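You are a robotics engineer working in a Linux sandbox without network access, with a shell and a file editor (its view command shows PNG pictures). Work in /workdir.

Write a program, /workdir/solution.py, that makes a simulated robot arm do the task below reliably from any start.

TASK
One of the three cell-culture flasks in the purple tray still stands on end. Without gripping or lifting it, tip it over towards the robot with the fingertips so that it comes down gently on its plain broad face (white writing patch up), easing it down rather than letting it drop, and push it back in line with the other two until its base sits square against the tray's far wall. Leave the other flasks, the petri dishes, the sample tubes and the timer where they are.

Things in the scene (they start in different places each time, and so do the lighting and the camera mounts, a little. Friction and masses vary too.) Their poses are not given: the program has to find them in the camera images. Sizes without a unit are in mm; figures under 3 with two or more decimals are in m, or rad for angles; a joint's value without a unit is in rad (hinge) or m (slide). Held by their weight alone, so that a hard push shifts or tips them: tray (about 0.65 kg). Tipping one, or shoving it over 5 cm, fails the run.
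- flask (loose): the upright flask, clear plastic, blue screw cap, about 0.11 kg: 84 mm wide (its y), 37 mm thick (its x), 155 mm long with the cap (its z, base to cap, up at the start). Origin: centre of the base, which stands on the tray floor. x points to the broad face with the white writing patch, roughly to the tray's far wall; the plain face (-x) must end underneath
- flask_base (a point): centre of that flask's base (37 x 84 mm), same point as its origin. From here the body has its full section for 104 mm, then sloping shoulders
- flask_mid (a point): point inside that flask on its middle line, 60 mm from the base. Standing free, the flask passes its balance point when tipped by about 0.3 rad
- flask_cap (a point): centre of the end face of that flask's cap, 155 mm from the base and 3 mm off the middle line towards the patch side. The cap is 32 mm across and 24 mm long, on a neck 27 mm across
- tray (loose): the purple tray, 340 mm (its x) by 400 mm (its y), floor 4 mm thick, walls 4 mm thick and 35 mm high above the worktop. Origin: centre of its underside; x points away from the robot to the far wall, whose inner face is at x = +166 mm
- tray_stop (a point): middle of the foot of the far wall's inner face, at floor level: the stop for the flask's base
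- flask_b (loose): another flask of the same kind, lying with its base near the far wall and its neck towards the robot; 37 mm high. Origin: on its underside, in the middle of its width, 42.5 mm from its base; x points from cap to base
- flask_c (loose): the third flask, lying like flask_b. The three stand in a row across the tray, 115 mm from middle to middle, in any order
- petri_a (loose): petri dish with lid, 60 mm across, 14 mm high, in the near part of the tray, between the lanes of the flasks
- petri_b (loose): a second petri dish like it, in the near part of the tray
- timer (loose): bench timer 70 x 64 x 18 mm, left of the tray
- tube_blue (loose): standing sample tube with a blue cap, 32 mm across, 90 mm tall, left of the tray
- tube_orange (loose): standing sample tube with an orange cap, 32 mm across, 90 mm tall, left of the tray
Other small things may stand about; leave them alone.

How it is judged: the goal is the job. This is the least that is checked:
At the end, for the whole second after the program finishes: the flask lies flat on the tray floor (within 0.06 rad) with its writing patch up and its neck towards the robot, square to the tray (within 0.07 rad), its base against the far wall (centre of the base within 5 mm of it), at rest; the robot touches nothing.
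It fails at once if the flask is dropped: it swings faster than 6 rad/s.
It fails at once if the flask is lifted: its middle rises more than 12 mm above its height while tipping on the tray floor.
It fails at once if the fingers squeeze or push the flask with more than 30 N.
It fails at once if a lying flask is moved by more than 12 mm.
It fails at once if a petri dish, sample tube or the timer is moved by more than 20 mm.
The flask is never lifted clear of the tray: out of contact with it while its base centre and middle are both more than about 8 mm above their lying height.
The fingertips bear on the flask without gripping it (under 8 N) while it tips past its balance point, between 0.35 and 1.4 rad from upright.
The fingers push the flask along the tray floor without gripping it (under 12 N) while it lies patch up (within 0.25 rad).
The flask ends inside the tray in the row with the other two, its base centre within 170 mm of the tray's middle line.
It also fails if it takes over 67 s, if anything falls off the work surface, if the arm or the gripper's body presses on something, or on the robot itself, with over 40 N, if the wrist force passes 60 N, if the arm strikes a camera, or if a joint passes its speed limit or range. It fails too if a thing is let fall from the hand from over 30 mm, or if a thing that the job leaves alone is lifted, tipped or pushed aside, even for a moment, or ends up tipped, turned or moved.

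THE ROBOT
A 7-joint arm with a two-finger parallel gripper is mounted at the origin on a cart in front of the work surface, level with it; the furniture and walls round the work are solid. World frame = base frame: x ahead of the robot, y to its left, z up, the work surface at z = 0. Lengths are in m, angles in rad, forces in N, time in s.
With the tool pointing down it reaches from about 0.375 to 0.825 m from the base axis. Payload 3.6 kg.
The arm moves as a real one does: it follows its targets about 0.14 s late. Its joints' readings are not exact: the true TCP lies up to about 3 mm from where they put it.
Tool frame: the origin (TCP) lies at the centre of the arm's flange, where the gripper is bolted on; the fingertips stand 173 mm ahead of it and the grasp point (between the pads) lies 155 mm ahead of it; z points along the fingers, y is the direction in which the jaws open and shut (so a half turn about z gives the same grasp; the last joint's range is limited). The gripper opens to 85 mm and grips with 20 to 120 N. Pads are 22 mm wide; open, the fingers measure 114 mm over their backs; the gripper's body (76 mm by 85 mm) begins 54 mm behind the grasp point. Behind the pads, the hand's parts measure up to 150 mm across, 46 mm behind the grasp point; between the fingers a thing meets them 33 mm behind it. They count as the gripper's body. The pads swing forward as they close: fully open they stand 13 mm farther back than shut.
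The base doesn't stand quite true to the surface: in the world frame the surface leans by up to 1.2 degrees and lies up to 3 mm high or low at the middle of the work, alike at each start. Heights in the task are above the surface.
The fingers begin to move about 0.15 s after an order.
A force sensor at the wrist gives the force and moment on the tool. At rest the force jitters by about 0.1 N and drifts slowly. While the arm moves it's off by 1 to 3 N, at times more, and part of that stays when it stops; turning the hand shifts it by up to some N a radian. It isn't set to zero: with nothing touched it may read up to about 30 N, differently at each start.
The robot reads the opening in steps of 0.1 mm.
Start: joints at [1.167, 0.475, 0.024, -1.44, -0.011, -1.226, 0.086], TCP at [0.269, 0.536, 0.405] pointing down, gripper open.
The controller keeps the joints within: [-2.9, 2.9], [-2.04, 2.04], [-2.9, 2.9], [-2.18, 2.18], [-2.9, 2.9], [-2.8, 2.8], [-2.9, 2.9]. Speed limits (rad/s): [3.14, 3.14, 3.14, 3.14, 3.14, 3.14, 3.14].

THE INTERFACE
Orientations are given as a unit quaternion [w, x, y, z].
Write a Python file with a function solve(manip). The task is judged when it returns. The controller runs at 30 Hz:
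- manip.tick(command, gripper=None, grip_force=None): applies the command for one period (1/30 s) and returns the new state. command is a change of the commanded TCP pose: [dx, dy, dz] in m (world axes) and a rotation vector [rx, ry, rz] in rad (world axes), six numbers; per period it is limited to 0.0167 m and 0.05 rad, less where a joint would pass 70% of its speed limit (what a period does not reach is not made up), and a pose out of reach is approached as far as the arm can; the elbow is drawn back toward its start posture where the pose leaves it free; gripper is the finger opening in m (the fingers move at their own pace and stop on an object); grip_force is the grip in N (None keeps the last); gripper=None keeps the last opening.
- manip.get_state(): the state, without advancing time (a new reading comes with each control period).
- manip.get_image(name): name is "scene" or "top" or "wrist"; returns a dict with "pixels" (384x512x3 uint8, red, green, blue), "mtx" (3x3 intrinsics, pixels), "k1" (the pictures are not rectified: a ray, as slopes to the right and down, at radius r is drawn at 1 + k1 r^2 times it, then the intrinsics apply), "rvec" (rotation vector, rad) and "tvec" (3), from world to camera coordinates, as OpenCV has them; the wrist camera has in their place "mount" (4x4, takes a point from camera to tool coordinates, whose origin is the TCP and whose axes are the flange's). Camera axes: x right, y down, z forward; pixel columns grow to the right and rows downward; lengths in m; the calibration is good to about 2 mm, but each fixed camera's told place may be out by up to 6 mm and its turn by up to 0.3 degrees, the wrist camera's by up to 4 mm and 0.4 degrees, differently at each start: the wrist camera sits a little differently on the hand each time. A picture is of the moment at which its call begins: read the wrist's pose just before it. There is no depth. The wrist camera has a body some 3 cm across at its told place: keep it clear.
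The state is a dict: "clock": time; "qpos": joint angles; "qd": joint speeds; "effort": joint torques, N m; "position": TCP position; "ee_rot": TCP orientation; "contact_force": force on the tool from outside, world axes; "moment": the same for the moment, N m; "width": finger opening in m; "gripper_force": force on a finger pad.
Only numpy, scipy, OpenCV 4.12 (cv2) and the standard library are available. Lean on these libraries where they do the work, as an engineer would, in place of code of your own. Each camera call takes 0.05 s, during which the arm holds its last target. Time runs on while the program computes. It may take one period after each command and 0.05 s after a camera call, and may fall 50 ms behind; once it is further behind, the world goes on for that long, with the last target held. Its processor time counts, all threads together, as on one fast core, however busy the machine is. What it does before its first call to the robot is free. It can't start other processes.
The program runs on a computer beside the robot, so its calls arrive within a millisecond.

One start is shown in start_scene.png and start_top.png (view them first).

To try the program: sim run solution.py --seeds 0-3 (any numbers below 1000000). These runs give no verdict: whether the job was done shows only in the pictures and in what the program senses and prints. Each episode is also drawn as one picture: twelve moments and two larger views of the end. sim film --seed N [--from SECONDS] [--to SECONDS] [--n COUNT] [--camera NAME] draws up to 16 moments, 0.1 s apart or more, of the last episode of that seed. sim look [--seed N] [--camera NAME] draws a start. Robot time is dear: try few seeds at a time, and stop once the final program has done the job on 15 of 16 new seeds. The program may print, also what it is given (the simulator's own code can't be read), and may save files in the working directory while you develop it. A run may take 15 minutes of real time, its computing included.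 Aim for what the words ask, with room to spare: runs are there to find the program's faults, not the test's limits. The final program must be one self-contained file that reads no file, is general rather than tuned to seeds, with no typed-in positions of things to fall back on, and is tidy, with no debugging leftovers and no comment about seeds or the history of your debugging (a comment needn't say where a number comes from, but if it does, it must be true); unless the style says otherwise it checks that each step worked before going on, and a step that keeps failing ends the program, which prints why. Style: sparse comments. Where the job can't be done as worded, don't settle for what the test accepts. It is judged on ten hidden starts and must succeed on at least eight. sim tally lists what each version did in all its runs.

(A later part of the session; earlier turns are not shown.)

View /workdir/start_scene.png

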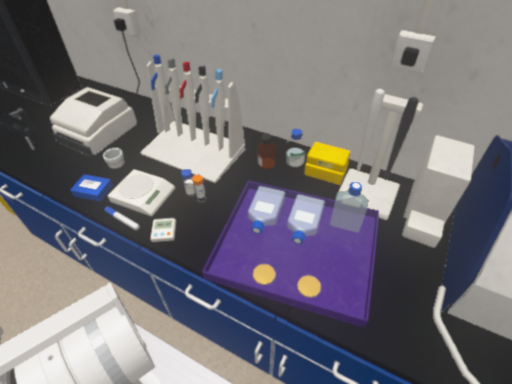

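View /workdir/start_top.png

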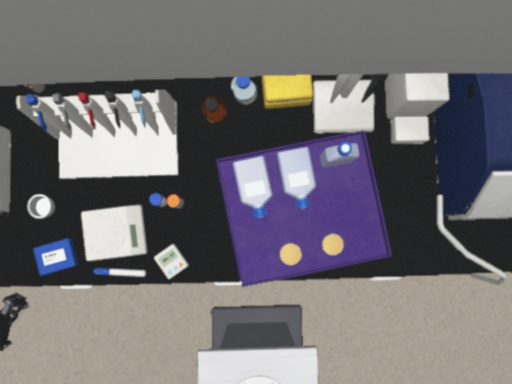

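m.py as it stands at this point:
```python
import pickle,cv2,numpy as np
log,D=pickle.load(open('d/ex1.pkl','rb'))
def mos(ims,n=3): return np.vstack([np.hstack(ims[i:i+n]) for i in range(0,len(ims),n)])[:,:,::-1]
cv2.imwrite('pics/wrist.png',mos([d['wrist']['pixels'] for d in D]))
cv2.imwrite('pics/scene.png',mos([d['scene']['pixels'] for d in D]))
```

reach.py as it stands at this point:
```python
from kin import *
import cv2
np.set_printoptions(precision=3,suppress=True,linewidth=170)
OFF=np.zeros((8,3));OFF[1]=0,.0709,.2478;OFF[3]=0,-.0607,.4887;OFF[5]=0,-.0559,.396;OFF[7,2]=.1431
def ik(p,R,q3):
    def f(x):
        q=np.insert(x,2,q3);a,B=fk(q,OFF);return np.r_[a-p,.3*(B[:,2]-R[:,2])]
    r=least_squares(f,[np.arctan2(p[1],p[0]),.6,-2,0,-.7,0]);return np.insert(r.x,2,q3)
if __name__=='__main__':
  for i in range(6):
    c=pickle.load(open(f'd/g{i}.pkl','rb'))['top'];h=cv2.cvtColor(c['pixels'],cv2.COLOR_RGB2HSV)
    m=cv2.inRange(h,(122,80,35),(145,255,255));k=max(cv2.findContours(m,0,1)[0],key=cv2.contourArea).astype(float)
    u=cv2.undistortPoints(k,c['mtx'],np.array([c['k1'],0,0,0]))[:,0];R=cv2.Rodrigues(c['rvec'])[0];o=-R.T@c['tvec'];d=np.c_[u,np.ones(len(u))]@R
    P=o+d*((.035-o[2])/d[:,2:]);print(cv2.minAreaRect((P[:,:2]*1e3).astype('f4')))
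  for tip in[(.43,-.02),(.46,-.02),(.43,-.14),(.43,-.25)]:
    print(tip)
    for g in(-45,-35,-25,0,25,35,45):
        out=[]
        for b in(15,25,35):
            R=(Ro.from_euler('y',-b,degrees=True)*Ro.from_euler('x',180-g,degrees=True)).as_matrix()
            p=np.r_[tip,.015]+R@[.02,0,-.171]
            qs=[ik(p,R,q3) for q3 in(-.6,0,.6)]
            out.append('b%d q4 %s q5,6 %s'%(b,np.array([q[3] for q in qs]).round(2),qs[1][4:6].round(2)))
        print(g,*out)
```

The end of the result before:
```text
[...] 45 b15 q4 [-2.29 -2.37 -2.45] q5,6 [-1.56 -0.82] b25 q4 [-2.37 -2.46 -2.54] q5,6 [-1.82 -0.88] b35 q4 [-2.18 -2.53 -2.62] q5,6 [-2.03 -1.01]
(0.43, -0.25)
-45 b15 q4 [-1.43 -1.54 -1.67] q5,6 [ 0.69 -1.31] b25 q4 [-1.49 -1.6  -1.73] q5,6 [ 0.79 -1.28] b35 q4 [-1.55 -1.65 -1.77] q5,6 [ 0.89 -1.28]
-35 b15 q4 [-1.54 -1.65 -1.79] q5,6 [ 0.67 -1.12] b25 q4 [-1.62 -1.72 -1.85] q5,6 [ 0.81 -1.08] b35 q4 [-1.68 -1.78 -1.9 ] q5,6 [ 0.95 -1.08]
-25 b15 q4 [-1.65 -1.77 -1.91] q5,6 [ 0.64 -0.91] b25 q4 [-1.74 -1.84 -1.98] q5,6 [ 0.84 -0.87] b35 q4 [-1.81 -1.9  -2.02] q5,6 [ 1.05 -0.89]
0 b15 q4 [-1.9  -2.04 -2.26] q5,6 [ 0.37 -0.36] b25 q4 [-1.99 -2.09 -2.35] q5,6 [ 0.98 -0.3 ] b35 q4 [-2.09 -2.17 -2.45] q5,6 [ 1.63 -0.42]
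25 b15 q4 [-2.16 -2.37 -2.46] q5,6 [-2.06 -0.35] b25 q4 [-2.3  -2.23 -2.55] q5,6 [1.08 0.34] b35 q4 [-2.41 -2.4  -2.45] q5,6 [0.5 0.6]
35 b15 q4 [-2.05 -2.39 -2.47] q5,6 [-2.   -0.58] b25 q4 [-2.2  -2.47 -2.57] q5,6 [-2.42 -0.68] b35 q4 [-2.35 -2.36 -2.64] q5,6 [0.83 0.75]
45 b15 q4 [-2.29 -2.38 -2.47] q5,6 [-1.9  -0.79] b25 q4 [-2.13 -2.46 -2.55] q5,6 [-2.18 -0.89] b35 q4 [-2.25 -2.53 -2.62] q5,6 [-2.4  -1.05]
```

```bash
cd /workdir; cat > reach2.py <<'E'
from reach import *
FL=Ro.from_euler('z',np.pi)
def ik(p,R,q3,q0):
    def f(x):
        q=np.insert(x,2,q3);a,B=fk(q,OFF);return np.r_[a-p,.3*(Ro.from_matrix(B)*FL*R.inv()).as_rotvec()]
    r=least_squares(f,np.delete(q0,2));return np.insert(r.x,2,q3)
for tip,yaw in[((.43,.06),0),((.46,.07),-.25),((.41,.04),.25),((.43,-.14),0),((.41,-.28),-.25),((.46,-.31),.25)]:
  print(tip,yaw)
  for g,b in((25,30),(35,25),(35,33),(42,30)):
    o=[]
    for sg in(1,-1):
      q=np.array([0,.5,0,-1.5,0,-1.1,-sg*1.5])
      for u in np.linspace(0,1,5):
        R=Ro.from_euler('z',yaw)*Ro.from_euler('y',-b*u,degrees=True)*Ro.from_euler('x',g*u**.5,degrees=True)*Ro.from_euler('z',sg*np.pi/2)*Ro.from_euler('x',np.pi)
        p=np.r_[tip,.018]+np.array([.15,0,.14])*(1-u)-R.apply([0,-sg*.042,.147])
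        q=ik(p,R,0,q)
      o.append(q.round(2))
    print('  ',g,b,*o,fk(q,OFF,all=True)[2][5])
E
python3 reach2.py
```

View /workdir/pics/film_7_0.png

```text
(0.43, 0.06) 0
   25 30 [-0.24  0.57  0.   -2.24  1.7  -0.55 -3.53] [-0.24  0.57  0.   -2.24  1.7  -0.55 -0.39] [ 0.335 -0.063  0.267]
   35 25 [-0.28  0.64  0.   -2.13  1.41 -0.72 -3.26] [-0.28  0.64  0.   -2.13  1.41 -0.72 -0.12] [ 0.368 -0.106  0.251]
   35 33 [-0.34  0.65  0.   -2.21  1.61 -0.76 -3.6 ] [-0.34  0.65  0.   -2.21  1.61 -0.76 -0.46] [ 0.336 -0.106  0.24 ]
   42 30 [-0.37  0.7   0.   -2.13  1.45 -0.87 -3.45] [-0.37  0.7   0.   -2.13  1.45 -0.87 -0.31] [ 0.359 -0.134  0.226]
(0.46, 0.07) -0.25
   25 30 [-0.19  0.57  0.   -2.27  2.08 -0.47 -3.65] [-0.19  0.57  0.   -2.27  2.08 -0.47 -0.5 ] [ 0.338 -0.025  0.267]
   35 25 [-0.26  0.63  0.   -2.18  1.7  -0.62 -3.31] [-0.26  0.63  0.   -2.18  1.7  -0.62 -0.17] [ 0.358 -0.076  0.251]
   35 33 [-0.3   0.65  0.   -2.27  1.97 -0.7  -3.7 ] [-0.3   0.65  0.   -2.27  1.97 -0.7  -0.56] [ 0.328 -0.068  0.24 ]
   42 30 [-0.34  0.7   0.   -2.2   1.77 -0.8  -3.54] [-0.34  0.7   0.   -2.2   1.77 -0.8  -0.39] [ 0.343 -0.1    0.226]
(0.41, 0.04) 0.25
   25 30 [-0.28  0.58  0.   -2.18  1.37 -0.65 -3.47] [-0.28  0.58  0.   -2.18  1.37 -0.65 -0.33] [ 0.348 -0.102  0.267]
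   35 25 [-0.3   0.66  0.   -2.06  1.14 -0.83 -3.24] [-0.3   0.66  0.   -2.06  1.14 -0.83 -0.1 ] [ 0.391 -0.137  0.251]
   35 33 [-0.37  0.67  0.   -2.12  1.3  -0.85 -3.52] [-0.37  0.67  0.   -2.12  1.3  -0.85 -0.38] [ 0.36  -0.145  0.24 ]
   42 30 [-0.38  0.73  0.   -2.04  1.17 -0.97 -3.4 ] [-0.38  0.73  0.   -2.04  1.17 -0.97 -0.25] [ 0.389 -0.166  0.226]
(0.43, -0.14) 0
   25 30 [-0.64  0.63  0.   -2.03  1.17 -0.72 -3.33] [-0.64  0.63  0.   -2.03  1.17 -0.72 -0.19] [ 0.335 -0.263  0.267]
   35 25 [-0.65  0.71  0.   -1.9   0.99 -0.92 -3.15] [-0.65  0.71  0.   -1.9   0.99 -0.92 -0.01] [ 0.368 -0.306  0.251]
   35 33 [-0.71  0.72  0.   -1.96  1.13 -0.93 -3.39] [-0.71  0.72  0.   -1.96  1.13 -0.93 -0.25] [ 0.336 -0.306  0.24 ]
   42 30 [-0.71  0.78  0.   -1.87  1.03 -1.06 -3.29] [-0.71  0.78  0.   -1.87  1.03 -1.06 -0.14] [ 0.359 -0.334  0.226]
(0.41, -0.28) -0.25
   25 30 [-0.88  0.68  0.   -1.91  1.09 -0.76 -3.22] [-0.88  0.68  0.   -1.91  1.09 -0.76 -0.08] [ 0.288 -0.375  0.267]
   35 25 [-0.9   0.76  0.   -1.77  0.94 -0.97 -3.06] [-0.9   0.76  0.   -1.77  0.94 -0.97  0.08] [ 0.308 -0.426  0.251]
   35 33 [-0.95  0.76  0.   -1.83  1.08 -0.97 -3.3 ] [-0.95  0.76  0.   -1.83  1.08 -0.97 -0.16] [ 0.278 -0.418  0.24 ]
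   42 30 [-0.96  0.82  0.   -1.74  1.   -1.1  -3.2 ] [-0.96  0.82  0.   -1.74  1.   -1.1  -0.06] [ 0.293 -0.45   0.226]
(0.46, -0.31) 0.25
   25 30 [-0.8   0.82  0.   -1.56  0.76 -1.08 -3.22] [-0.8   0.82  0.   -1.56  0.76 -1.08 -0.08] [ 0.398 -0.452  0.267]
   35 25 [-0.78  0.92  0.   -1.4   0.66 -1.3  -3.09] [-0.78  0.92  0.   -1.4   0.66 -1.3   0.06] [ 0.441 -0.487  0.251]
   35 33 [-0.83  0.91  0.   -1.44  0.76 -1.3  -3.25] [-0.83  0.91  0.   -1.44  0.76 -1.3  -0.11] [ 0.41  -0.495  0.24 ]
   42 30 [-0.82  0.98  0.   -1.32  0.71 -1.44 -3.17] [-0.82  0.98  0.   -1.32  0.71 -1.44 -0.03] [ 0.439 -0.516  0.226]
```

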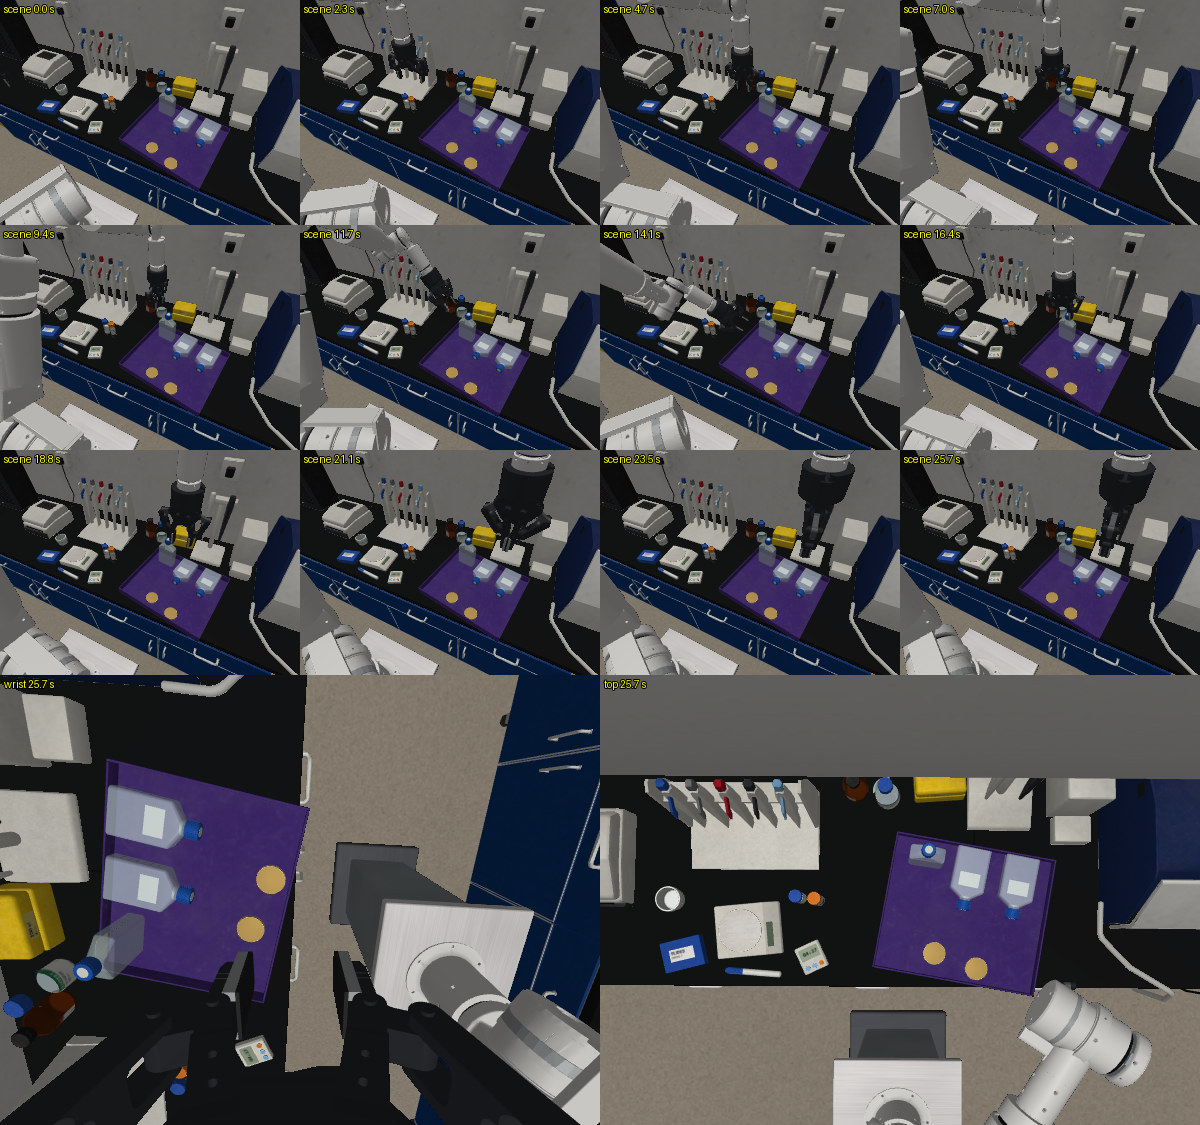

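```bash
cd /workdir; cat > m.py <<'E'
import pickle,cv2,numpy as np
log,D=pickle.load(open('d/ex1.pkl','rb'))
c=lambda i,x,y:cv2.resize(D[i]['wrist']['pixels'][y:y+210,x:x+250,::-1],None,fx=3.5,fy=3.5,interpolation=cv2.INTER_CUBIC)
cv2.imwrite('pics/wrist.png',np.vstack([np.hstack([c(1,205,0),c(2,180,110)]),np.hstack([c(3,180,30),c(4,170,45)])]))
E
python3 m.py
```

View /workdir/pics/wrist.png

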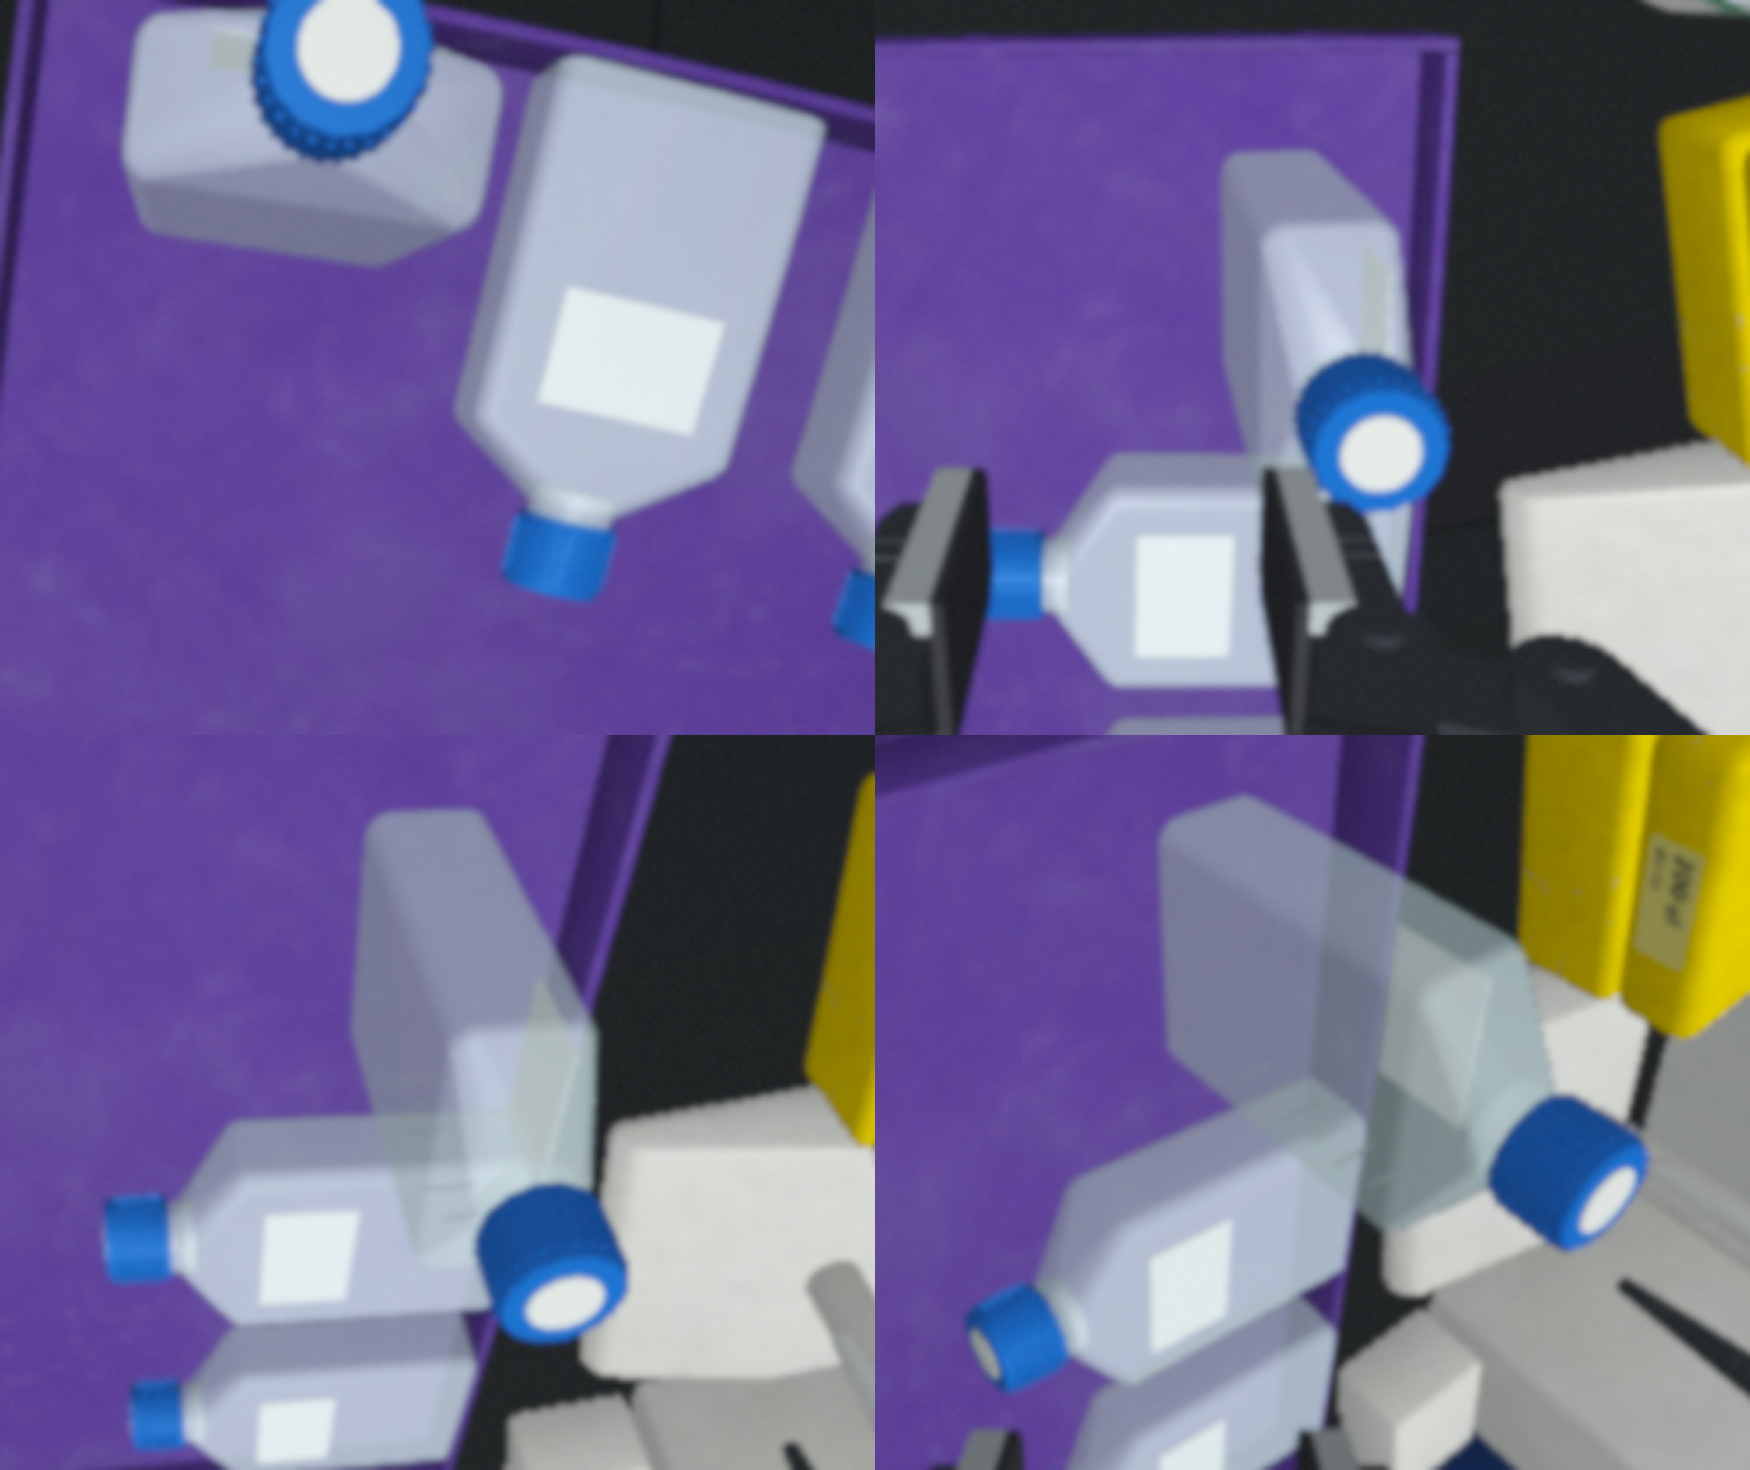

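```bash
cd /workdir; cat > solution.py <<'E'
"""Tip the upright flask onto its plain face and push it back against the tray's far wall.

The cap rides loosely between the open fingers: the far finger draws it over the balance
point, then it leans on the near pad, which lowers it and serves as a ramp to the floor.
"""
from collections import deque

import cv2
import numpy as np
from scipy.optimize import least_squares
from scipy.spatial.transform import Rotation

RATE = 30
LAG_TICKS = 4
TIME_LIMIT = 67.0

TRAY_HALF = np.array([0.170, 0.200])
TRAY_HEIGHT = 0.035
TRAY_FLOOR = 0.004
WALL_X = 0.166

HALF_THICK = 0.0185
HALF_WIDE = 0.042
BODY_LENGTH = 0.104
BODY_ROUNDING = 0.006
CAP_RADIUS = 0.016
CAP_END = np.array([0.003, 0.0, 0.155])
CAP_MIDDLE = CAP_END - [0, 0, 0.012]
CAP_RIM = CAP_END - [CAP_RADIUS, 0, 0]
PIVOT = np.array([-HALF_THICK, 0.0, 0.0])

PAD_HALF = 0.011
PAD_THICK = 0.008
WRIST_TO_FLANGE = 0.143
MIN_WRIST_REACH = 0.39

CAGE_WIDTH = 0.041
RAMP_WIDTH = 0.082
RIM_DEPTH = 0.014
RAMP_PITCH = 0.52
BASE_SLIDE = 0.010

SQUARE_TOLERANCE = 0.025
GAP_TOLERANCE = 0.002


class Failure(Exception):
    pass


# Geometry

def pose(shift=(0, 0, 0), turn=(0, 0, 0)):
    matrix = np.eye(4)
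    matrix[:3, :3] = cv2.Rodrigues(np.array(turn, float))[0]
    matrix[:3, 3] = shift
    return matrix


def about(axis, angle):
    return pose(turn=np.eye(3)["xyz".index(axis)] * angle)


def apply(matrix, points):
    return np.asarray(points) @ matrix[:3, :3].T + matrix[:3, 3]


def difference(goal, start):
    turn = Rotation.from_matrix(goal[:3, :3] @ start[:3, :3].T).as_rotvec()
    return np.r_[goal[:3, 3] - start[:3, 3], turn]


def displaced(start, change):
    result = pose(turn=change[3:]) @ start
    result[:3, 3] = start[:3, 3] + change[:3]
    return result


def ease(value, start=0.0, end=1.0):
    u = min(max((value - start) / (end - start), 0.0), 1.0)
    return u * u * (3 - 2 * u)


def pointing_down(position, yaw=0.0):
    return pose(position, [0, 0, yaw]) @ about("x", np.pi)


def finger_length(width):
    """Flange to fingertips; the pads swing forward on their links as they close."""
    return 0.116 + np.sqrt(0.0575 ** 2 - (width / 2 - 0.0057) ** 2)


TRAY_SHAPE = np.array([[i * TRAY_HALF[0], j * TRAY_HALF[1], z - TRAY_FLOOR]
                       for i in (-1, 1) for j in (-1, 1) for z in (0, TRAY_HEIGHT)])
BODY_SHAPE = np.array([[i * (HALF_THICK - BODY_ROUNDING * (1 - np.cos(a))),
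                        j * (HALF_WIDE - BODY_ROUNDING * (1 - np.sin(a))), z]
                       for i in (-1, 1) for j in (-1, 1) for z in (0, BODY_LENGTH)
                       for a in np.linspace(0, np.pi / 2, 5)])
LAID_DOWN = pose([0, 0, HALF_THICK], [0, -np.pi / 2, 0])


# Vision

def is_purple(hsv):
    return cv2.inRange(hsv, (121, 85, 25), (148, 255, 255)) > 0


class View:
    def __init__(self, image, tool=None):
        self.rgb = np.ascontiguousarray(image["pixels"])
        self.hsv = cv2.cvtColor(self.rgb, cv2.COLOR_RGB2HSV)
        self.mtx = np.array(image["mtx"], float)
        self.distortion = np.array([image["k1"], 0, 0, 0], float)
        if tool is None:
            self.camera = np.linalg.inv(pose(image["tvec"], image["rvec"]))
        else:
            self.camera = tool @ image["mount"]

    def local(self, points, mount_error):
        return apply(np.linalg.inv(self.camera @ mount_error), np.atleast_2d(points))

    def project(self, points, mount_error):
        return cv2.projectPoints(self.local(points, mount_error), np.zeros(3), np.zeros(3),
                                 self.mtx, self.distortion)[0][:, 0]

    def on_plane(self, pixels, height, frame=np.eye(4), mount_error=np.eye(4)):
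        """Where the pixels' rays meet the plane z = height, in the given frame."""
        slopes = cv2.undistortPoints(np.array(pixels, float).reshape(-1, 1, 2),
                                     self.mtx, self.distortion)[:, 0]
        camera = np.linalg.inv(frame) @ self.camera @ mount_error
        rays = np.c_[slopes, np.ones(len(slopes))] @ camera[:3, :3].T
        return camera[:3, 3] + rays * (height - camera[2, 3]) / rays[:, 2:]

    def caps(self, end_on):
        """Centres of the blue caps or, if end_on, of the white discs that they ring."""
        blue = cv2.inRange(self.hsv, (98, 100, 50), (119, 255, 255))
        contours, tree = cv2.findContours(blue, cv2.RETR_CCOMP, cv2.CHAIN_APPROX_NONE)
        centres = []
        for index, contour in enumerate(contours):
            m = cv2.moments(contour)
            if m["m00"] < 25 or (tree[0, index, 3] >= 0) != end_on:
                continue
            u, v = m["m10"] / m["m00"], m["m01"] / m["m00"]
            if not end_on or self.hsv[round(v), round(u), 1] < 60:
                centres.append((u, v))
        return np.reshape(centres, (-1, 2))

    def match_outline(self, shape, frame, mount_error, search, is_tray):
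        """Pair points on a convex shape's outline with the nearby border of the purple."""
        local = self.local(apply(frame, shape), mount_error)
        hull = cv2.convexHull(np.float32(local[:, :2] / local[:, 2:]), returnPoints=False)[:, 0]
        spacing = 0.012 if is_tray else 0.004
        points, tangents = [], []
        for a, b in zip(shape[hull], shape[np.roll(hull, -1)]):
            length = np.linalg.norm(b - a)
            for along in np.arange(spacing, length - spacing / 2, spacing):
                points.append(a + (b - a) * along / length)
                tangents.append((b - a) / length)
        points = np.array(points)
        local = self.local(apply(frame, points), mount_error)
        pixels = self.project(apply(frame, points), mount_error)
        step = self.project(apply(frame, points + 1e-3 * np.array(tangents)), mount_error) - pixels
        normals = np.c_[step[:, 1], -step[:, 0]] / np.linalg.norm(step, axis=1, keepdims=True)
        if not is_tray:
            normals = -normals

        offsets = np.arange(-search - 3, search + 3.1, 0.5)
        grid = np.float32(pixels[:, None] + offsets[:, None] * normals[:, None])
        strips = cv2.remap(self.rgb, grid, None, cv2.INTER_LINEAR)
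        purple = is_purple(cv2.cvtColor(strips, cv2.COLOR_RGB2HSV))
        strips = strips.astype(float)
        contrast = np.linalg.norm(np.gradient(strips, axis=1), axis=2)
        border = purple[:, :-10] & ~purple[:, 10:]
        if not is_tray:
            border &= (strips[:, 10:, :2] > strips[:, :-10, :2] + 8).all(axis=2)
        score = contrast[:, 5:-5] * border
        window = score.argmax(axis=1)[:, None] + np.arange(2, 9)
        weights = np.take_along_axis(contrast, window, axis=1) ** 2 + 1e-9
        found = pixels + normals * np.average(offsets[window], axis=1, weights=weights)[:, None]
        good = ((score.max(axis=1) > 3)
                & (np.hypot(local[:, 0], local[:, 1]) < 1.3 * local[:, 2])
                & ((grid >= 0) & (grid < np.array(self.rgb.shape[1::-1]) - 1)).all(axis=(1, 2)))
        return points[good], found[good], normals[good]


class Scene:
    """Tray pose (origin on its floor), flask x, y, yaw in the tray, wrist camera mount error."""

    def __init__(self, values, lying=False):
        self.values = np.array(values, float)
        self.lying = lying
        self.tray = pose(self.values[:3], self.values[3:6])
        self.x, self.y, self.yaw = self.values[6:9]
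        self.foot = self.tray @ pose([self.x, self.y, 0], [0, 0, self.yaw])
        self.flask = self.foot @ LAID_DOWN if lying else self.foot
        self.mount_error = pose(self.values[9:12], self.values[12:])
        self.gap = WALL_X - self.x


def fit_scene(guess, views, spread):
    """Refine the scene on wrist views; spread is how far each value is expected to be out."""
    scene = guess
    for search in (16, 8, 4, 3):
        edges, discs = [], []
        for view in views:
            for is_tray, shape, frame in ((True, TRAY_SHAPE, scene.tray),
                                          (False, BODY_SHAPE, scene.flask)):
                match = view.match_outline(shape, frame, scene.mount_error, search, is_tray)
                if len(match[0]):
                    edges.append((view, is_tray, *match))
            if not scene.lying:
                expected = view.project(apply(scene.flask, CAP_END), scene.mount_error)[0]
                discs += [(view, disc) for disc in view.caps(end_on=True)
                          if np.linalg.norm(disc - expected) < 3 * search]

        def misfit(trial):
            outline = [((view.project(apply(trial.tray if is_tray else trial.flask, points),
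                                      trial.mount_error) - found) * normals).sum(axis=1)
                       for view, is_tray, points, found, normals in edges]
            cap = [view.project(apply(trial.flask, CAP_END), trial.mount_error)[0] - disc
                   for view, disc in discs]
            return outline, cap

        def residuals(change):
            outline, cap = misfit(Scene(guess.values + change * spread, guess.lying))
            scale = search / 3
            capped = [0.5 * error / np.sqrt(1 + (error / scale) ** 2) for error in outline]
            return np.concatenate(capped + [2 * error for error in cap] + [change])

        change = least_squares(residuals, (scene.values - guess.values) / spread, max_nfev=6).x
        scene = Scene(guess.values + change * spread, guess.lying)

    agreeing = {True: 0, False: 0}
    for edge, error in zip(edges, misfit(scene)[0]):
        agreeing[edge[1]] += np.count_nonzero(np.abs(error) < 2)
    if min(agreeing.values()) < 15 * len(views) or (not scene.lying and len(discs) < 2):
        raise Failure("the wrist camera does not show the tray and flask as expected")
    return scene


def first_guess(top):
    contours = cv2.findContours(np.uint8(is_purple(top.hsv)), cv2.RETR_EXTERNAL,
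                                cv2.CHAIN_APPROX_NONE)[0]
    if not contours:
        raise Failure("no purple tray in the top picture")
    rim = top.on_plane(max(contours, key=cv2.contourArea), TRAY_HEIGHT)
    centre, size, angle = cv2.minAreaRect(np.float32(rim[:, :2]))
    if np.abs(np.sort(size) - 2 * TRAY_HALF).max() > 0.03:
        raise Failure("the purple area in the top picture is not the size of the tray")
    tray = np.r_[centre, TRAY_FLOOR, 0, 0, np.radians((angle + 45) % 90 - 45)]
    for disc in top.caps(end_on=True):
        x, y, _ = top.on_plane(disc, CAP_END[2], pose(tray[:3], tray[3:]))[0] - CAP_END
        if 0 < x < WALL_X and abs(y) < TRAY_HALF[1]:
            return Scene(np.r_[tray, x, y, np.zeros(7)])
    raise Failure("no upright flask in the tray")


def retried(step, tries=3):
    for _ in range(tries - 1):
        try:
            return step()
        except Failure:
            continue
    return step()


# Motion

class Arm:
    def __init__(self, manip):
        self.manip = manip
        self.state = manip.get_state()
        self.target = self.sent = self.tool
        self.history = deque([self.target], maxlen=LAG_TICKS + 1)
        self.forces = deque([np.array(self.state["contact_force"])], maxlen=RATE)

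    @property
    def tool(self):
        turn = Rotation.from_quat(np.roll(self.state["ee_rot"], -1)).as_rotvec()
        return pose(self.state["position"], turn)

    def step(self, target, width=None, trim=0.0):
        """One period; trim is the share of the tracking error taken out in the next."""
        self.state = self.manip.tick(difference(target, self.sent), gripper=width, grip_force=20)
        self.target = target
        self.history.append(target)
        self.sent = displaced(target, trim * difference(self.tool, self.history[0]))
        self.forces.append(np.array(self.state["contact_force"]))

    def force_rise(self):
        """Recent change of force; the sensor's zero wanders too much to use it as it is."""
        forces = np.array(self.forces)
        return forces[-2:].mean(axis=0) - forces[:RATE // 2].mean(axis=0)

    def follow(self, path, seconds, trim=0.0, force_limit=15.0):
        """Run through path(u) -> (pose, opening) for u from 0 to 1."""
        ticks = int(np.ceil(seconds * RATE))
        for tick in range(1, ticks + 1):
            self.step(*path(ease(tick / ticks)), trim)
            if np.linalg.norm(self.force_rise()) > force_limit:
                for target in reversed(list(self.history)):
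                    self.step(target)
                raise Failure("the hand met something unexpected")

    def move(self, goal, width=None, speed=0.2):
        start, change = self.target, difference(goal, self.target)
        seconds = 0.4 + max(np.linalg.norm(change[:3]) / speed, np.linalg.norm(change[3:]) / 0.95)
        self.follow(lambda u: (displaced(start, u * change), width), seconds, trim=0.02)

    def hold(self, seconds, width=None, trim=0.0):
        for _ in range(round(seconds * RATE)):
            self.step(self.target, width, trim)

    def settle(self):
        for _ in range(5):
            self.hold(0.4, trim=0.04)
            if np.linalg.norm(difference(self.tool, self.target)[:3]) < 0.002:
                return
        raise Failure("the arm did not reach its target")

    def feel(self, direction, distance, speed, force):
        """Creep along direction until something resists; says whether anything did."""
        start = self.target
        for travel in np.arange(0, distance + 0.3 * speed, speed / RATE):
            self.step(pose(direction * min(travel, distance)) @ start)
            if -self.force_rise() @ direction > force:
                self.step(self.history[0])
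                return True
        return False

    def look(self):
        self.settle()
        self.state = self.manip.get_state()
        return View(self.manip.get_image("wrist"), self.tool)


# The job

def survey(arm):
    """Views with the hand turned three ways also reveal how the camera sits on it."""
    guess = retried(lambda: first_guess(View(arm.manip.get_image("top"))))
    views = []
    for position, yaw in (([-0.13, -0.02, 0.42], 1.1),
                          ([-0.06, 0.0, 0.42], -0.3),
                          ([-0.05, 0.04, 0.37], -np.pi / 2)):
        arm.move(guess.foot @ pointing_down(position, yaw), speed=0.25)
        views.append(arm.look())
    spread = np.repeat([0.01, 0.02, 0.01, 0.1, 0.002, 0.004], [3, 3, 2, 1, 3, 3])
    return fit_scene(guess, views, spread)


def tipping_pose(scene, tilt, lean):
    """Hand pose and opening that keep the cap's rim on one spot of the near pad."""
    width = CAGE_WIDTH + (RAMP_WIDTH - CAGE_WIDTH) * ease(tilt, 0.5, 1.45)
    play = (CAGE_WIDTH / 2 - CAP_RADIUS) * (1 - ease(tilt, 0.4, 0.7))
    # Crowding the flask a little slides its base, so the rim cannot creep off the pad.
    slide = BASE_SLIDE * ease(tilt, 1.0, 1.5)
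    pivot = scene.foot @ pose(PIVOT + [slide, 0, 0], [0, 0, -scene.yaw * ease(tilt, 0.6, 1.3)])
    rim = apply(about("y", -tilt), CAP_RIM - PIVOT)
    hand = (pose(rim, [0, -RAMP_PITCH * ease(tilt, 0.0, 0.8), 0])
            @ about("x", lean * ease(tilt, 0.4, 1.35))
            @ pointing_down([0, 0, 0], -np.pi / 2)
            @ pose([0, play - width / 2, RIM_DEPTH - finger_length(width)]))
    return pivot @ hand, width


def choose_lean(scene):
    """The elbow cannot fold enough for the ramp unless the hand also leans to the right."""
    for lean in np.linspace(0.45, 0.70, 11):
        wrist = apply(tipping_pose(scene, np.pi / 2, lean)[0], [0, 0, -WRIST_TO_FLANGE])
        if np.hypot(*wrist[:2]) > MIN_WRIST_REACH:
            break
    return lean


def fingertip_height(scene, hand, width):
    corner = apply(hand, [PAD_HALF, width / 2 + PAD_THICK, finger_length(width)])
    return apply(np.linalg.inv(scene.tray), corner)[2]


def lay_down(arm, scene):
    ahead, _, up = scene.tray[:3, :3].T
    lean = choose_lean(scene)
    last_tilt = next(tilt for tilt in np.arange(1.2, np.pi / 2, 0.005)
                     if fingertip_height(scene, *tipping_pose(scene, tilt, lean)) < 0.007)

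    start, width = tipping_pose(scene, 0.0, lean)
    arm.move(pose(0.035 * up) @ start, width + 0.02)
    arm.move(start, speed=0.05)
    arm.settle()
    arm.hold(0.5, width)
    if arm.state["gripper_force"] > 2:
        raise Failure("the cap is not free between the fingers")

    arm.follow(lambda u: tipping_pose(scene, u * last_tilt, lean), 10.0, force_limit=8.0)
    arm.hold(0.3)
    if not arm.feel(-up, 0.014, speed=0.005, force=1.5):
        raise Failure("the fingertip did not find the tray floor")
    ramp = pose(0.0005 * up) @ arm.target
    arm.follow(lambda u: (pose(-0.02 * u * ahead) @ ramp, None), 3.0)
    arm.move(pose(0.07 * up - 0.01 * ahead) @ arm.target, speed=0.1)

    values = scene.values.copy()
    values[6:9] = scene.x - HALF_THICK + BASE_SLIDE, scene.y, 0
    return Scene(values, lying=True)


def inspect(arm, scene):
    """Find the lying flask, and the tray again, from above."""
    arm.move(scene.tray @ pointing_down([WALL_X - 0.11, scene.y, 0.33]), 0.085)
    spread = np.repeat([0.003, 0.001, 0.002, 0.01, 0.02, 0.1, 1e-5], [2, 1, 2, 1, 2, 1, 6])

    def measure():
        view = arm.look()
        expected = apply(np.linalg.inv(scene.tray) @ scene.flask, CAP_MIDDLE)
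        for cap in view.caps(end_on=False):
            offset = view.on_plane(cap, expected[2], scene.tray, scene.mount_error)[0] - expected
            if abs(offset[0]) < 0.07 and abs(offset[1]) < 0.04:
                values = scene.values.copy()
                values[6:9] += offset[0], 0, -offset[1] / CAP_MIDDLE[2]
                return fit_scene(Scene(values, lying=True), [view], spread)
        raise Failure("the flask is not lying in its lane")

    return retried(measure)


def square_up(arm, scene):
    """Nudge the cap sideways with one finger; the flask swivels about a point near its base."""
    width, swivel = 0.046, 0.03
    hand = pointing_down([-CAP_MIDDLE[2] - 0.004, 0, finger_length(width) + 0.01])
    side = np.sign(scene.yaw) * (width / 2 - CAP_RADIUS)
    swing = scene.yaw * (CAP_MIDDLE[2] - swivel)
    arm.move(scene.foot @ pose([0, 0, 0.04]) @ hand, width)
    arm.move(scene.foot @ hand, speed=0.08)
    arm.move(scene.foot @ pose([0, swing + side, 0]) @ hand @ about("z", scene.yaw), speed=0.015)
    arm.hold(0.3)
    arm.move(scene.foot @ pose([0, swing, 0]) @ hand)
    arm.move(scene.foot @ pose([0, swing, 0.04]) @ hand)
    values = scene.values.copy()
    values[7:9] = scene.y - swivel * scene.yaw, 0
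    return Scene(values, lying=True)


def push_home(arm, scene):
    """Push on the cap's flat end with the edges of both pads, which keeps the flask straight."""
    ahead, _, up = scene.tray[:3, :3].T
    width = 0.012

    def hand(base_x):
        return scene.tray @ pointing_down([base_x - CAP_END[2] - PAD_HALF,
                                           scene.y - CAP_END[2] * np.sin(scene.yaw),
                                           finger_length(width) + 0.01])

    arm.move(pose(0.04 * up) @ hand(scene.x - 0.01), width)
    arm.move(hand(scene.x - 0.01), speed=0.08)
    arm.move(hand(WALL_X - 0.007), speed=0.025)
    arm.hold(0.3)
    arm.feel(ahead, 0.011, speed=0.004, force=1.5)
    arm.move(pose(-0.01 * ahead) @ arm.target)
    arm.move(pose(0.04 * up) @ arm.target)
    values = scene.values.copy()
    values[6] = WALL_X
    return Scene(values, lying=True)


def line_up(arm, scene):
    while True:
        scene = inspect(arm, scene)
        status = f"{scene.gap * 1000:.1f} mm from the wall, {scene.yaw:.3f} rad from square"
        square = abs(scene.yaw) < SQUARE_TOLERANCE
        if square and scene.gap < GAP_TOLERANCE:
            return status
        if arm.state["clock"] > TIME_LIMIT - (12 if square else 17):
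            raise Failure(f"no time for another push; the flask lies {status}")
        if not square:
            scene = square_up(arm, scene)
        scene = push_home(arm, scene)


def solve(manip):
    arm = Arm(manip)
    try:
        scene = lay_down(arm, survey(arm))
        print(f"Done: the flask lies {line_up(arm, scene)}")
    except Failure as reason:
        print(f"Stopped: {reason}")
E
cat > wrap.txt <<'E'

import pickle as _pk, time as _t
_solve=solve; _fit=fit_scene; _feel=Arm.feel
_L=dict(log=[],ims=[],fits=[]); _M=[None]
def _clk(): return _M[0].get_state()['clock']
def fit_scene(g,v,sp):
    t=_t.process_time(); _L['fits'].append([g.values,g.lying,sp,None]); s=_fit(g,v,sp); _L['fits'][-1][3]=s.values
    print('t%.1f fit(%.2fs)'%(_clk(),_t.process_time()-t),'tray',(s.values[:6]*1e3).round(1).tolist(),'gap %.1f y %.1f yaw %.3f'%(s.gap*1e3,s.y*1e3,s.yaw),*([] if s.lying else ['mount',(s.values[9:]*1e3).round(1).tolist(),'lean %.2f'%choose_lean(s)]))
    _M[1:]=[s]; return s
def _f(self,d,*a,**k):
    p=self.target[:3,3];t=_clk(); r=_feel(self,d,*a,**k); print('t%.1f-%.1f feel'%(t,_clk()),r,'travel %.1f'%((self.tool[:3,3]-p)@d*1e3),'q4 %.2f'%self.state['qpos'][3]); return r
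Arm.feel=_f
_step=Arm.step
def _s(self,target,width=None,*a,**k):
    _step(self,target,width,*a,**k); _L['log'].append(dict(self.state,target=target,tool=self.tool,w=width))
Arm.step=_s
class _P:
    def __init__(s,m): s.m=m; s.tick=m.tick; s.get_state=m.get_state
    def get_image(s,n):
        st=s.m.get_state(); i=s.m.get_image(n); _L['ims'].append((n,st,i)); return i
def solve(m):
    _M[0]=m; p=_P(m)
    try: _solve(p)
    finally:
        p.get_image('top')
        tag='%d'%(_t.time()*1000%1e9)+'_%04d'%(abs(_L['ims'][0][2]['tvec'][0])*1e7%1e4)
        print('log',tag,'max pad force %.2f'%max([l['gripper_force'] for l in _L['log']]+[0])); _pk.dump(_L,open('d/r_%s.pkl'%tag,'wb'))
E
cat > t.py <<'E'
import pickle,time,numpy as np
from solution import *
np.set_printoptions(precision=1,suppress=True,linewidth=170)
for i in range(6): print(first_guess(View(pickle.load(open(f'd/g{i}.pkl','rb'))['top'])).values[:9]*1e3)
g=first_guess(View(pickle.load(open('d/g0.pkl','rb'))['top']))
log,D=pickle.load(open('d/ex1.pkl','rb'))
V=[View(d['wrist'],pose(d['s']['position'],Rotation.from_quat(np.roll(d['s']['ee_rot'],-1)).as_rotvec())) for d in D]
spread = np.repeat([0.01, 0.02, 0.01, 0.1, 0.002, 0.004], [3, 3, 2, 1, 3, 3])
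for idx in([2,3,4,5],[2,5,8],[0,1,2,3,4,5,8]):
    t=time.process_time();s=fit_scene(g,[V[i] for i in idx],spread);print(s.values*1e3,apply(s.flask,CAP_END)*1e3,time.process_time()-t)
ims=[]
for i in (1,2,3,8):
    v=V[i];im=cv2.resize(v.rgb[:,:,::-1],None,fx=2,fy=2)
    for sh,fr,it in((TRAY_SHAPE,s.tray,True),(BODY_SHAPE,s.flask,False)):
        p,f,n=v.match_outline(sh,fr,s.mount_error,3,it);q=v.project(apply(fr,p),s.mount_error);e=((q-f)*n).sum(1);print(i,it,len(e),'%.2f %.2f'%(np.median(e),np.median(abs(e))))
        for a,b in zip(q,f): cv2.circle(im,tuple(np.int32(a*2+1)),1,(0,0,255),-1);cv2.circle(im,tuple(np.int32(b*2+1)),1,(0,255,0),-1)
    ims.append(im)
cv2.imwrite('pics/wrist.png',np.vstack([np.hstack(ims[:2]),np.hstack(ims[2:])]))
E
python3 t.py
```

View /workdir/pics/wrist.png

```text
[ 517.5 -161.2    4.     0.     0.  -174.8  118.9  118.4    0. ]
[506.3 -58.9   4.    0.    0.  161.9 116.4  -0.4   0. ]
[ 508.1 -156.2    4.     0.     0.  -145.6  115.6  116.1    0. ]
[ 499.9 -172.4    4.     0.     0.    32.8  115.9 -113.7    0. ]
[ 518.6 -122.8    4.     0.     0.  -153.3  119.2   -0.3    0. ]
[519.2 -85.6   4.    0.    0.  -79.9 112.2 118.    0. ]
[ 514.8 -163.7    3.6  -10.2   16.8 -172.1  117.   117.4   23.2   -0.1   -0.7   -0.8    2.     1.6    6.3] [655.8 -67.2 155.3] 1.692162979
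[ 514.6 -163.4    3.3   -8.2   13.9 -171.1  117.1  117.5   19.9   -0.6   -0.5   -0.2    3.     1.7    6.7] [655.2 -67.  155.6] 1.1450221590000007
[ 514.3 -163.6    3.6   -8.9   13.3 -174.   117.1  117.3   23.5   -0.9    0.1   -0.6    3.1    2.4    9.8] [655.  -67.6 155.9] 6.005310854
1 True 67 0.09 0.23
1 False 80 -0.01 0.12
2 True 65 0.50 0.55
2 False 72 0.10 0.16
3 True 102 -0.02 0.44
3 False 56 0.20 0.22
8 True 105 -0.29 0.35
8 False 66 0.02 0.08
```

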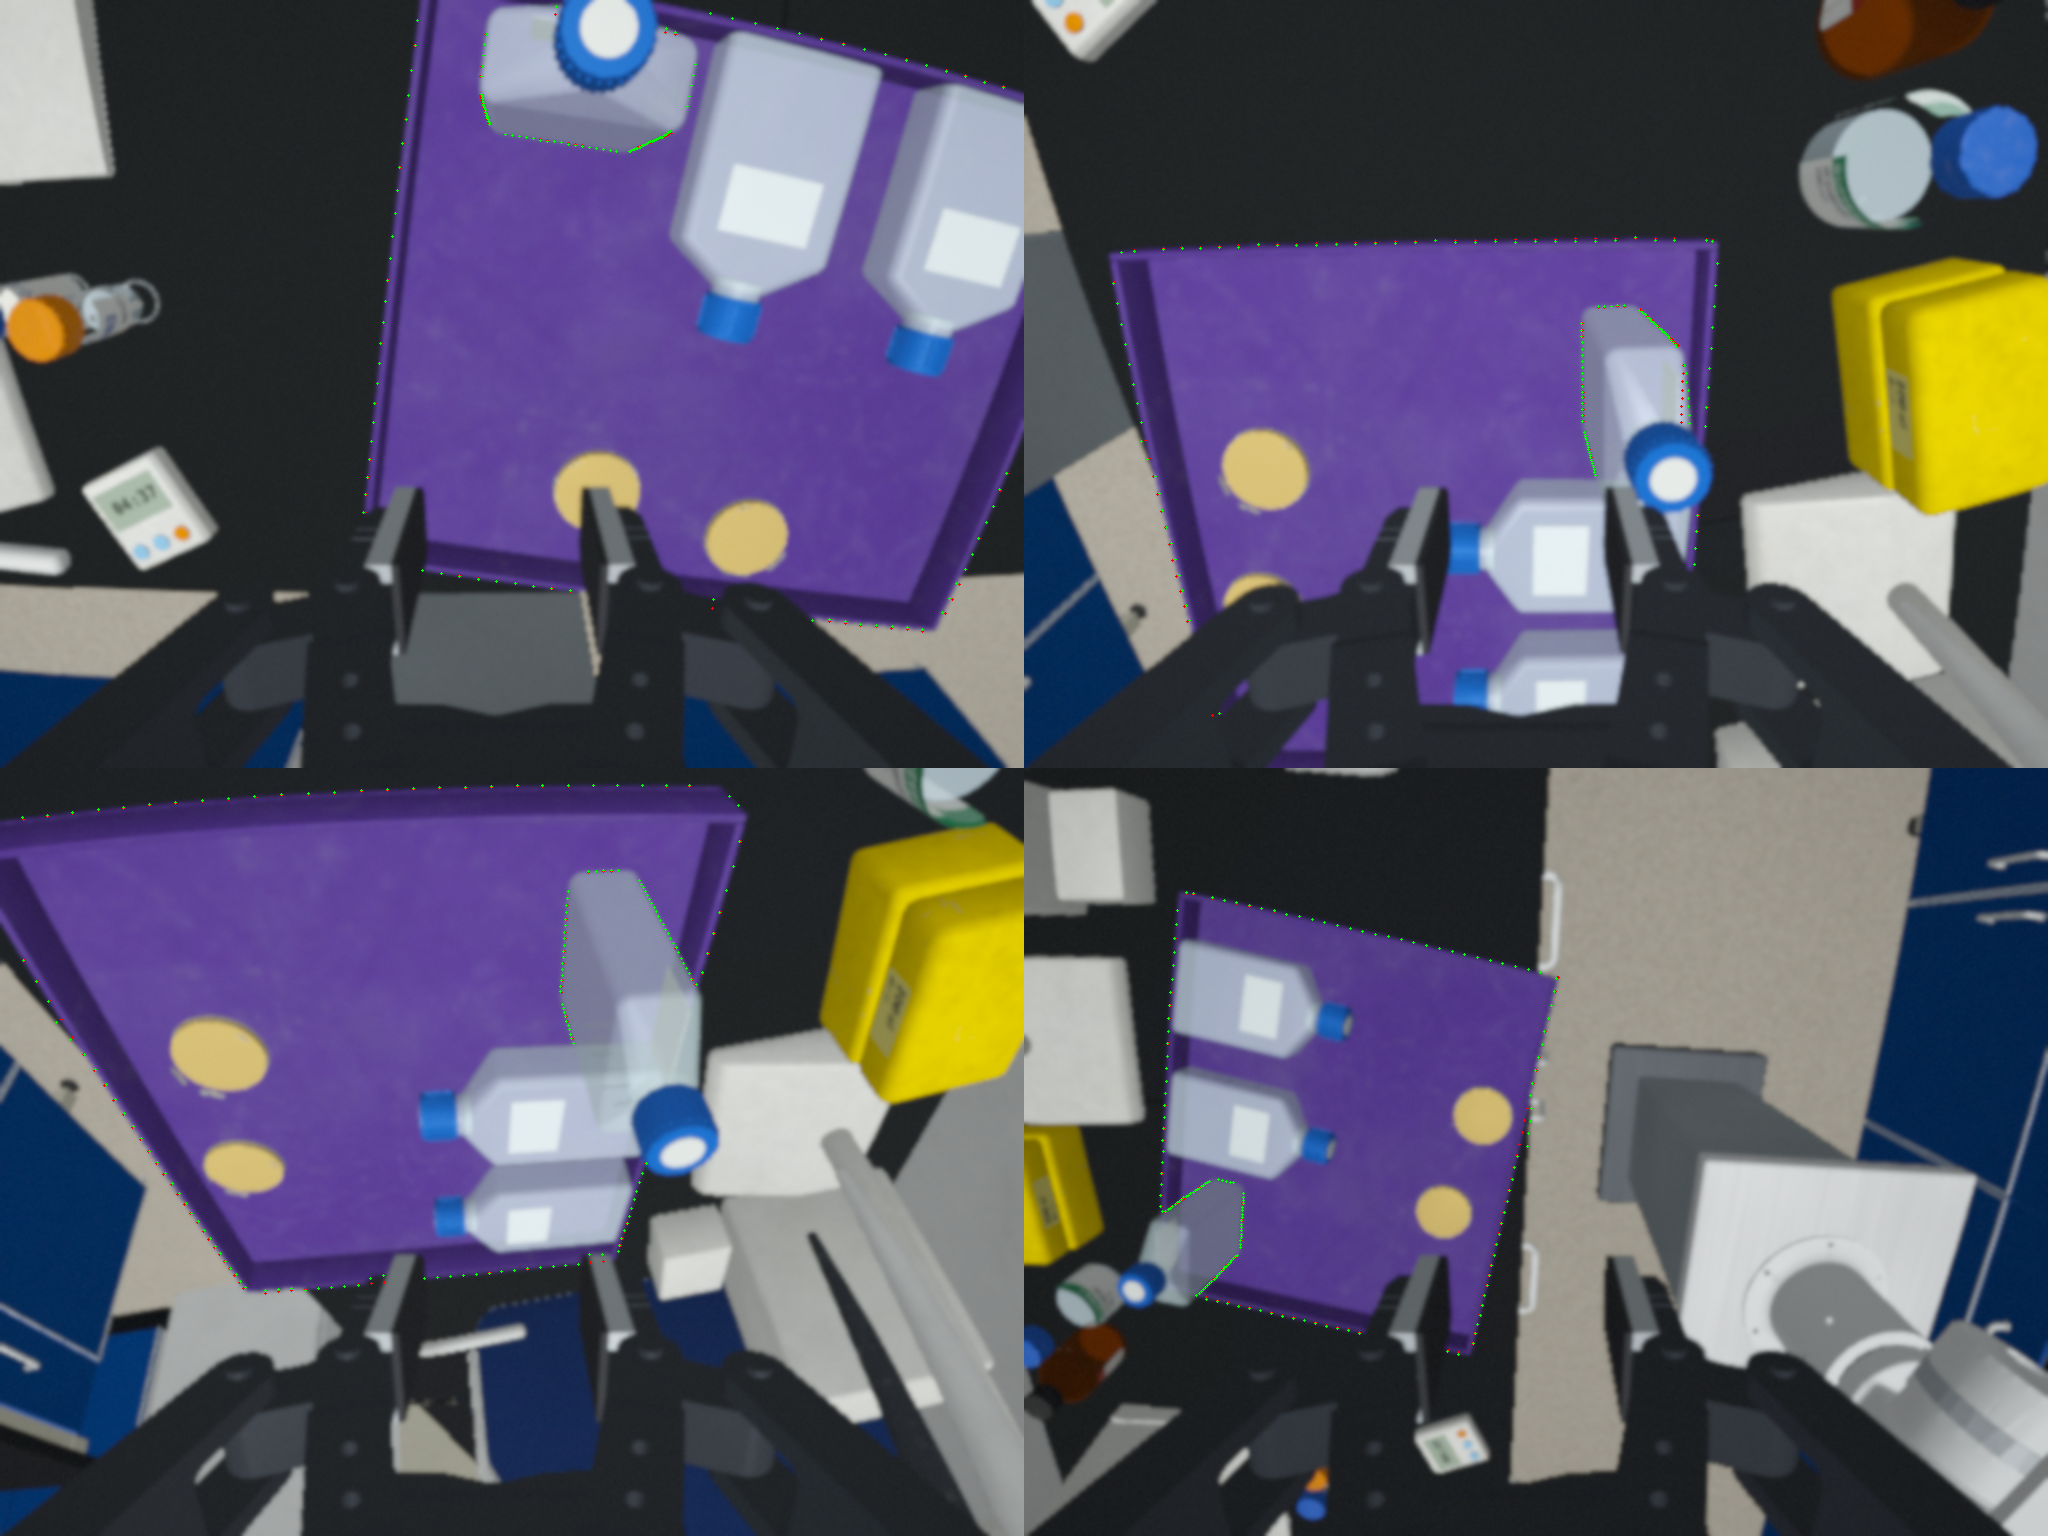

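```bash
cd /workdir; cat solution.py wrap.txt > dev.py; sim run dev.py --seeds 0
```

```text
seed 0: ran (42.63 s, 0.18 s of it while the program computed)
  peaks (forces smoothed over 0.04 s; joint_speed as a share of its limit): {'wrist_N': 5.24, 'joint_speed': 0.34}
  printed:
    t9.5 fit(1.00s) tray [514.8, -163.7, 3.1, -7.8, 12.0, -169.3] gap 48.9 y 117.4 yaw 0.022 mount [-1.1, -0.7, -0.3, 0.7, 3.7, 3.9] lean 0.45
    t22.6-24.8 feel True travel 10.1 q4 -2.11
    t31.4 fit(0.29s) tray [514.4, -163.9, 2.7, -8.0, 12.2, -170.4] gap 57.0 y 117.2 yaw 0.001
    t36.7-38.7 feel True travel 7.3 q4 -1.82
    t41.3 fit(0.25s) tray [514.4, -163.9, 2.5, -8.1, 12.4, -170.4] gap 0.6 y 117.1 yaw 0.002
    Done: the flask lies 0.6 mm from the wall, 0.002 rad from square
    log 217526724_7678 max pad force 2.27
seed 0 drawn, picture: /workdir/pics/film_8_0.png
1 run
```

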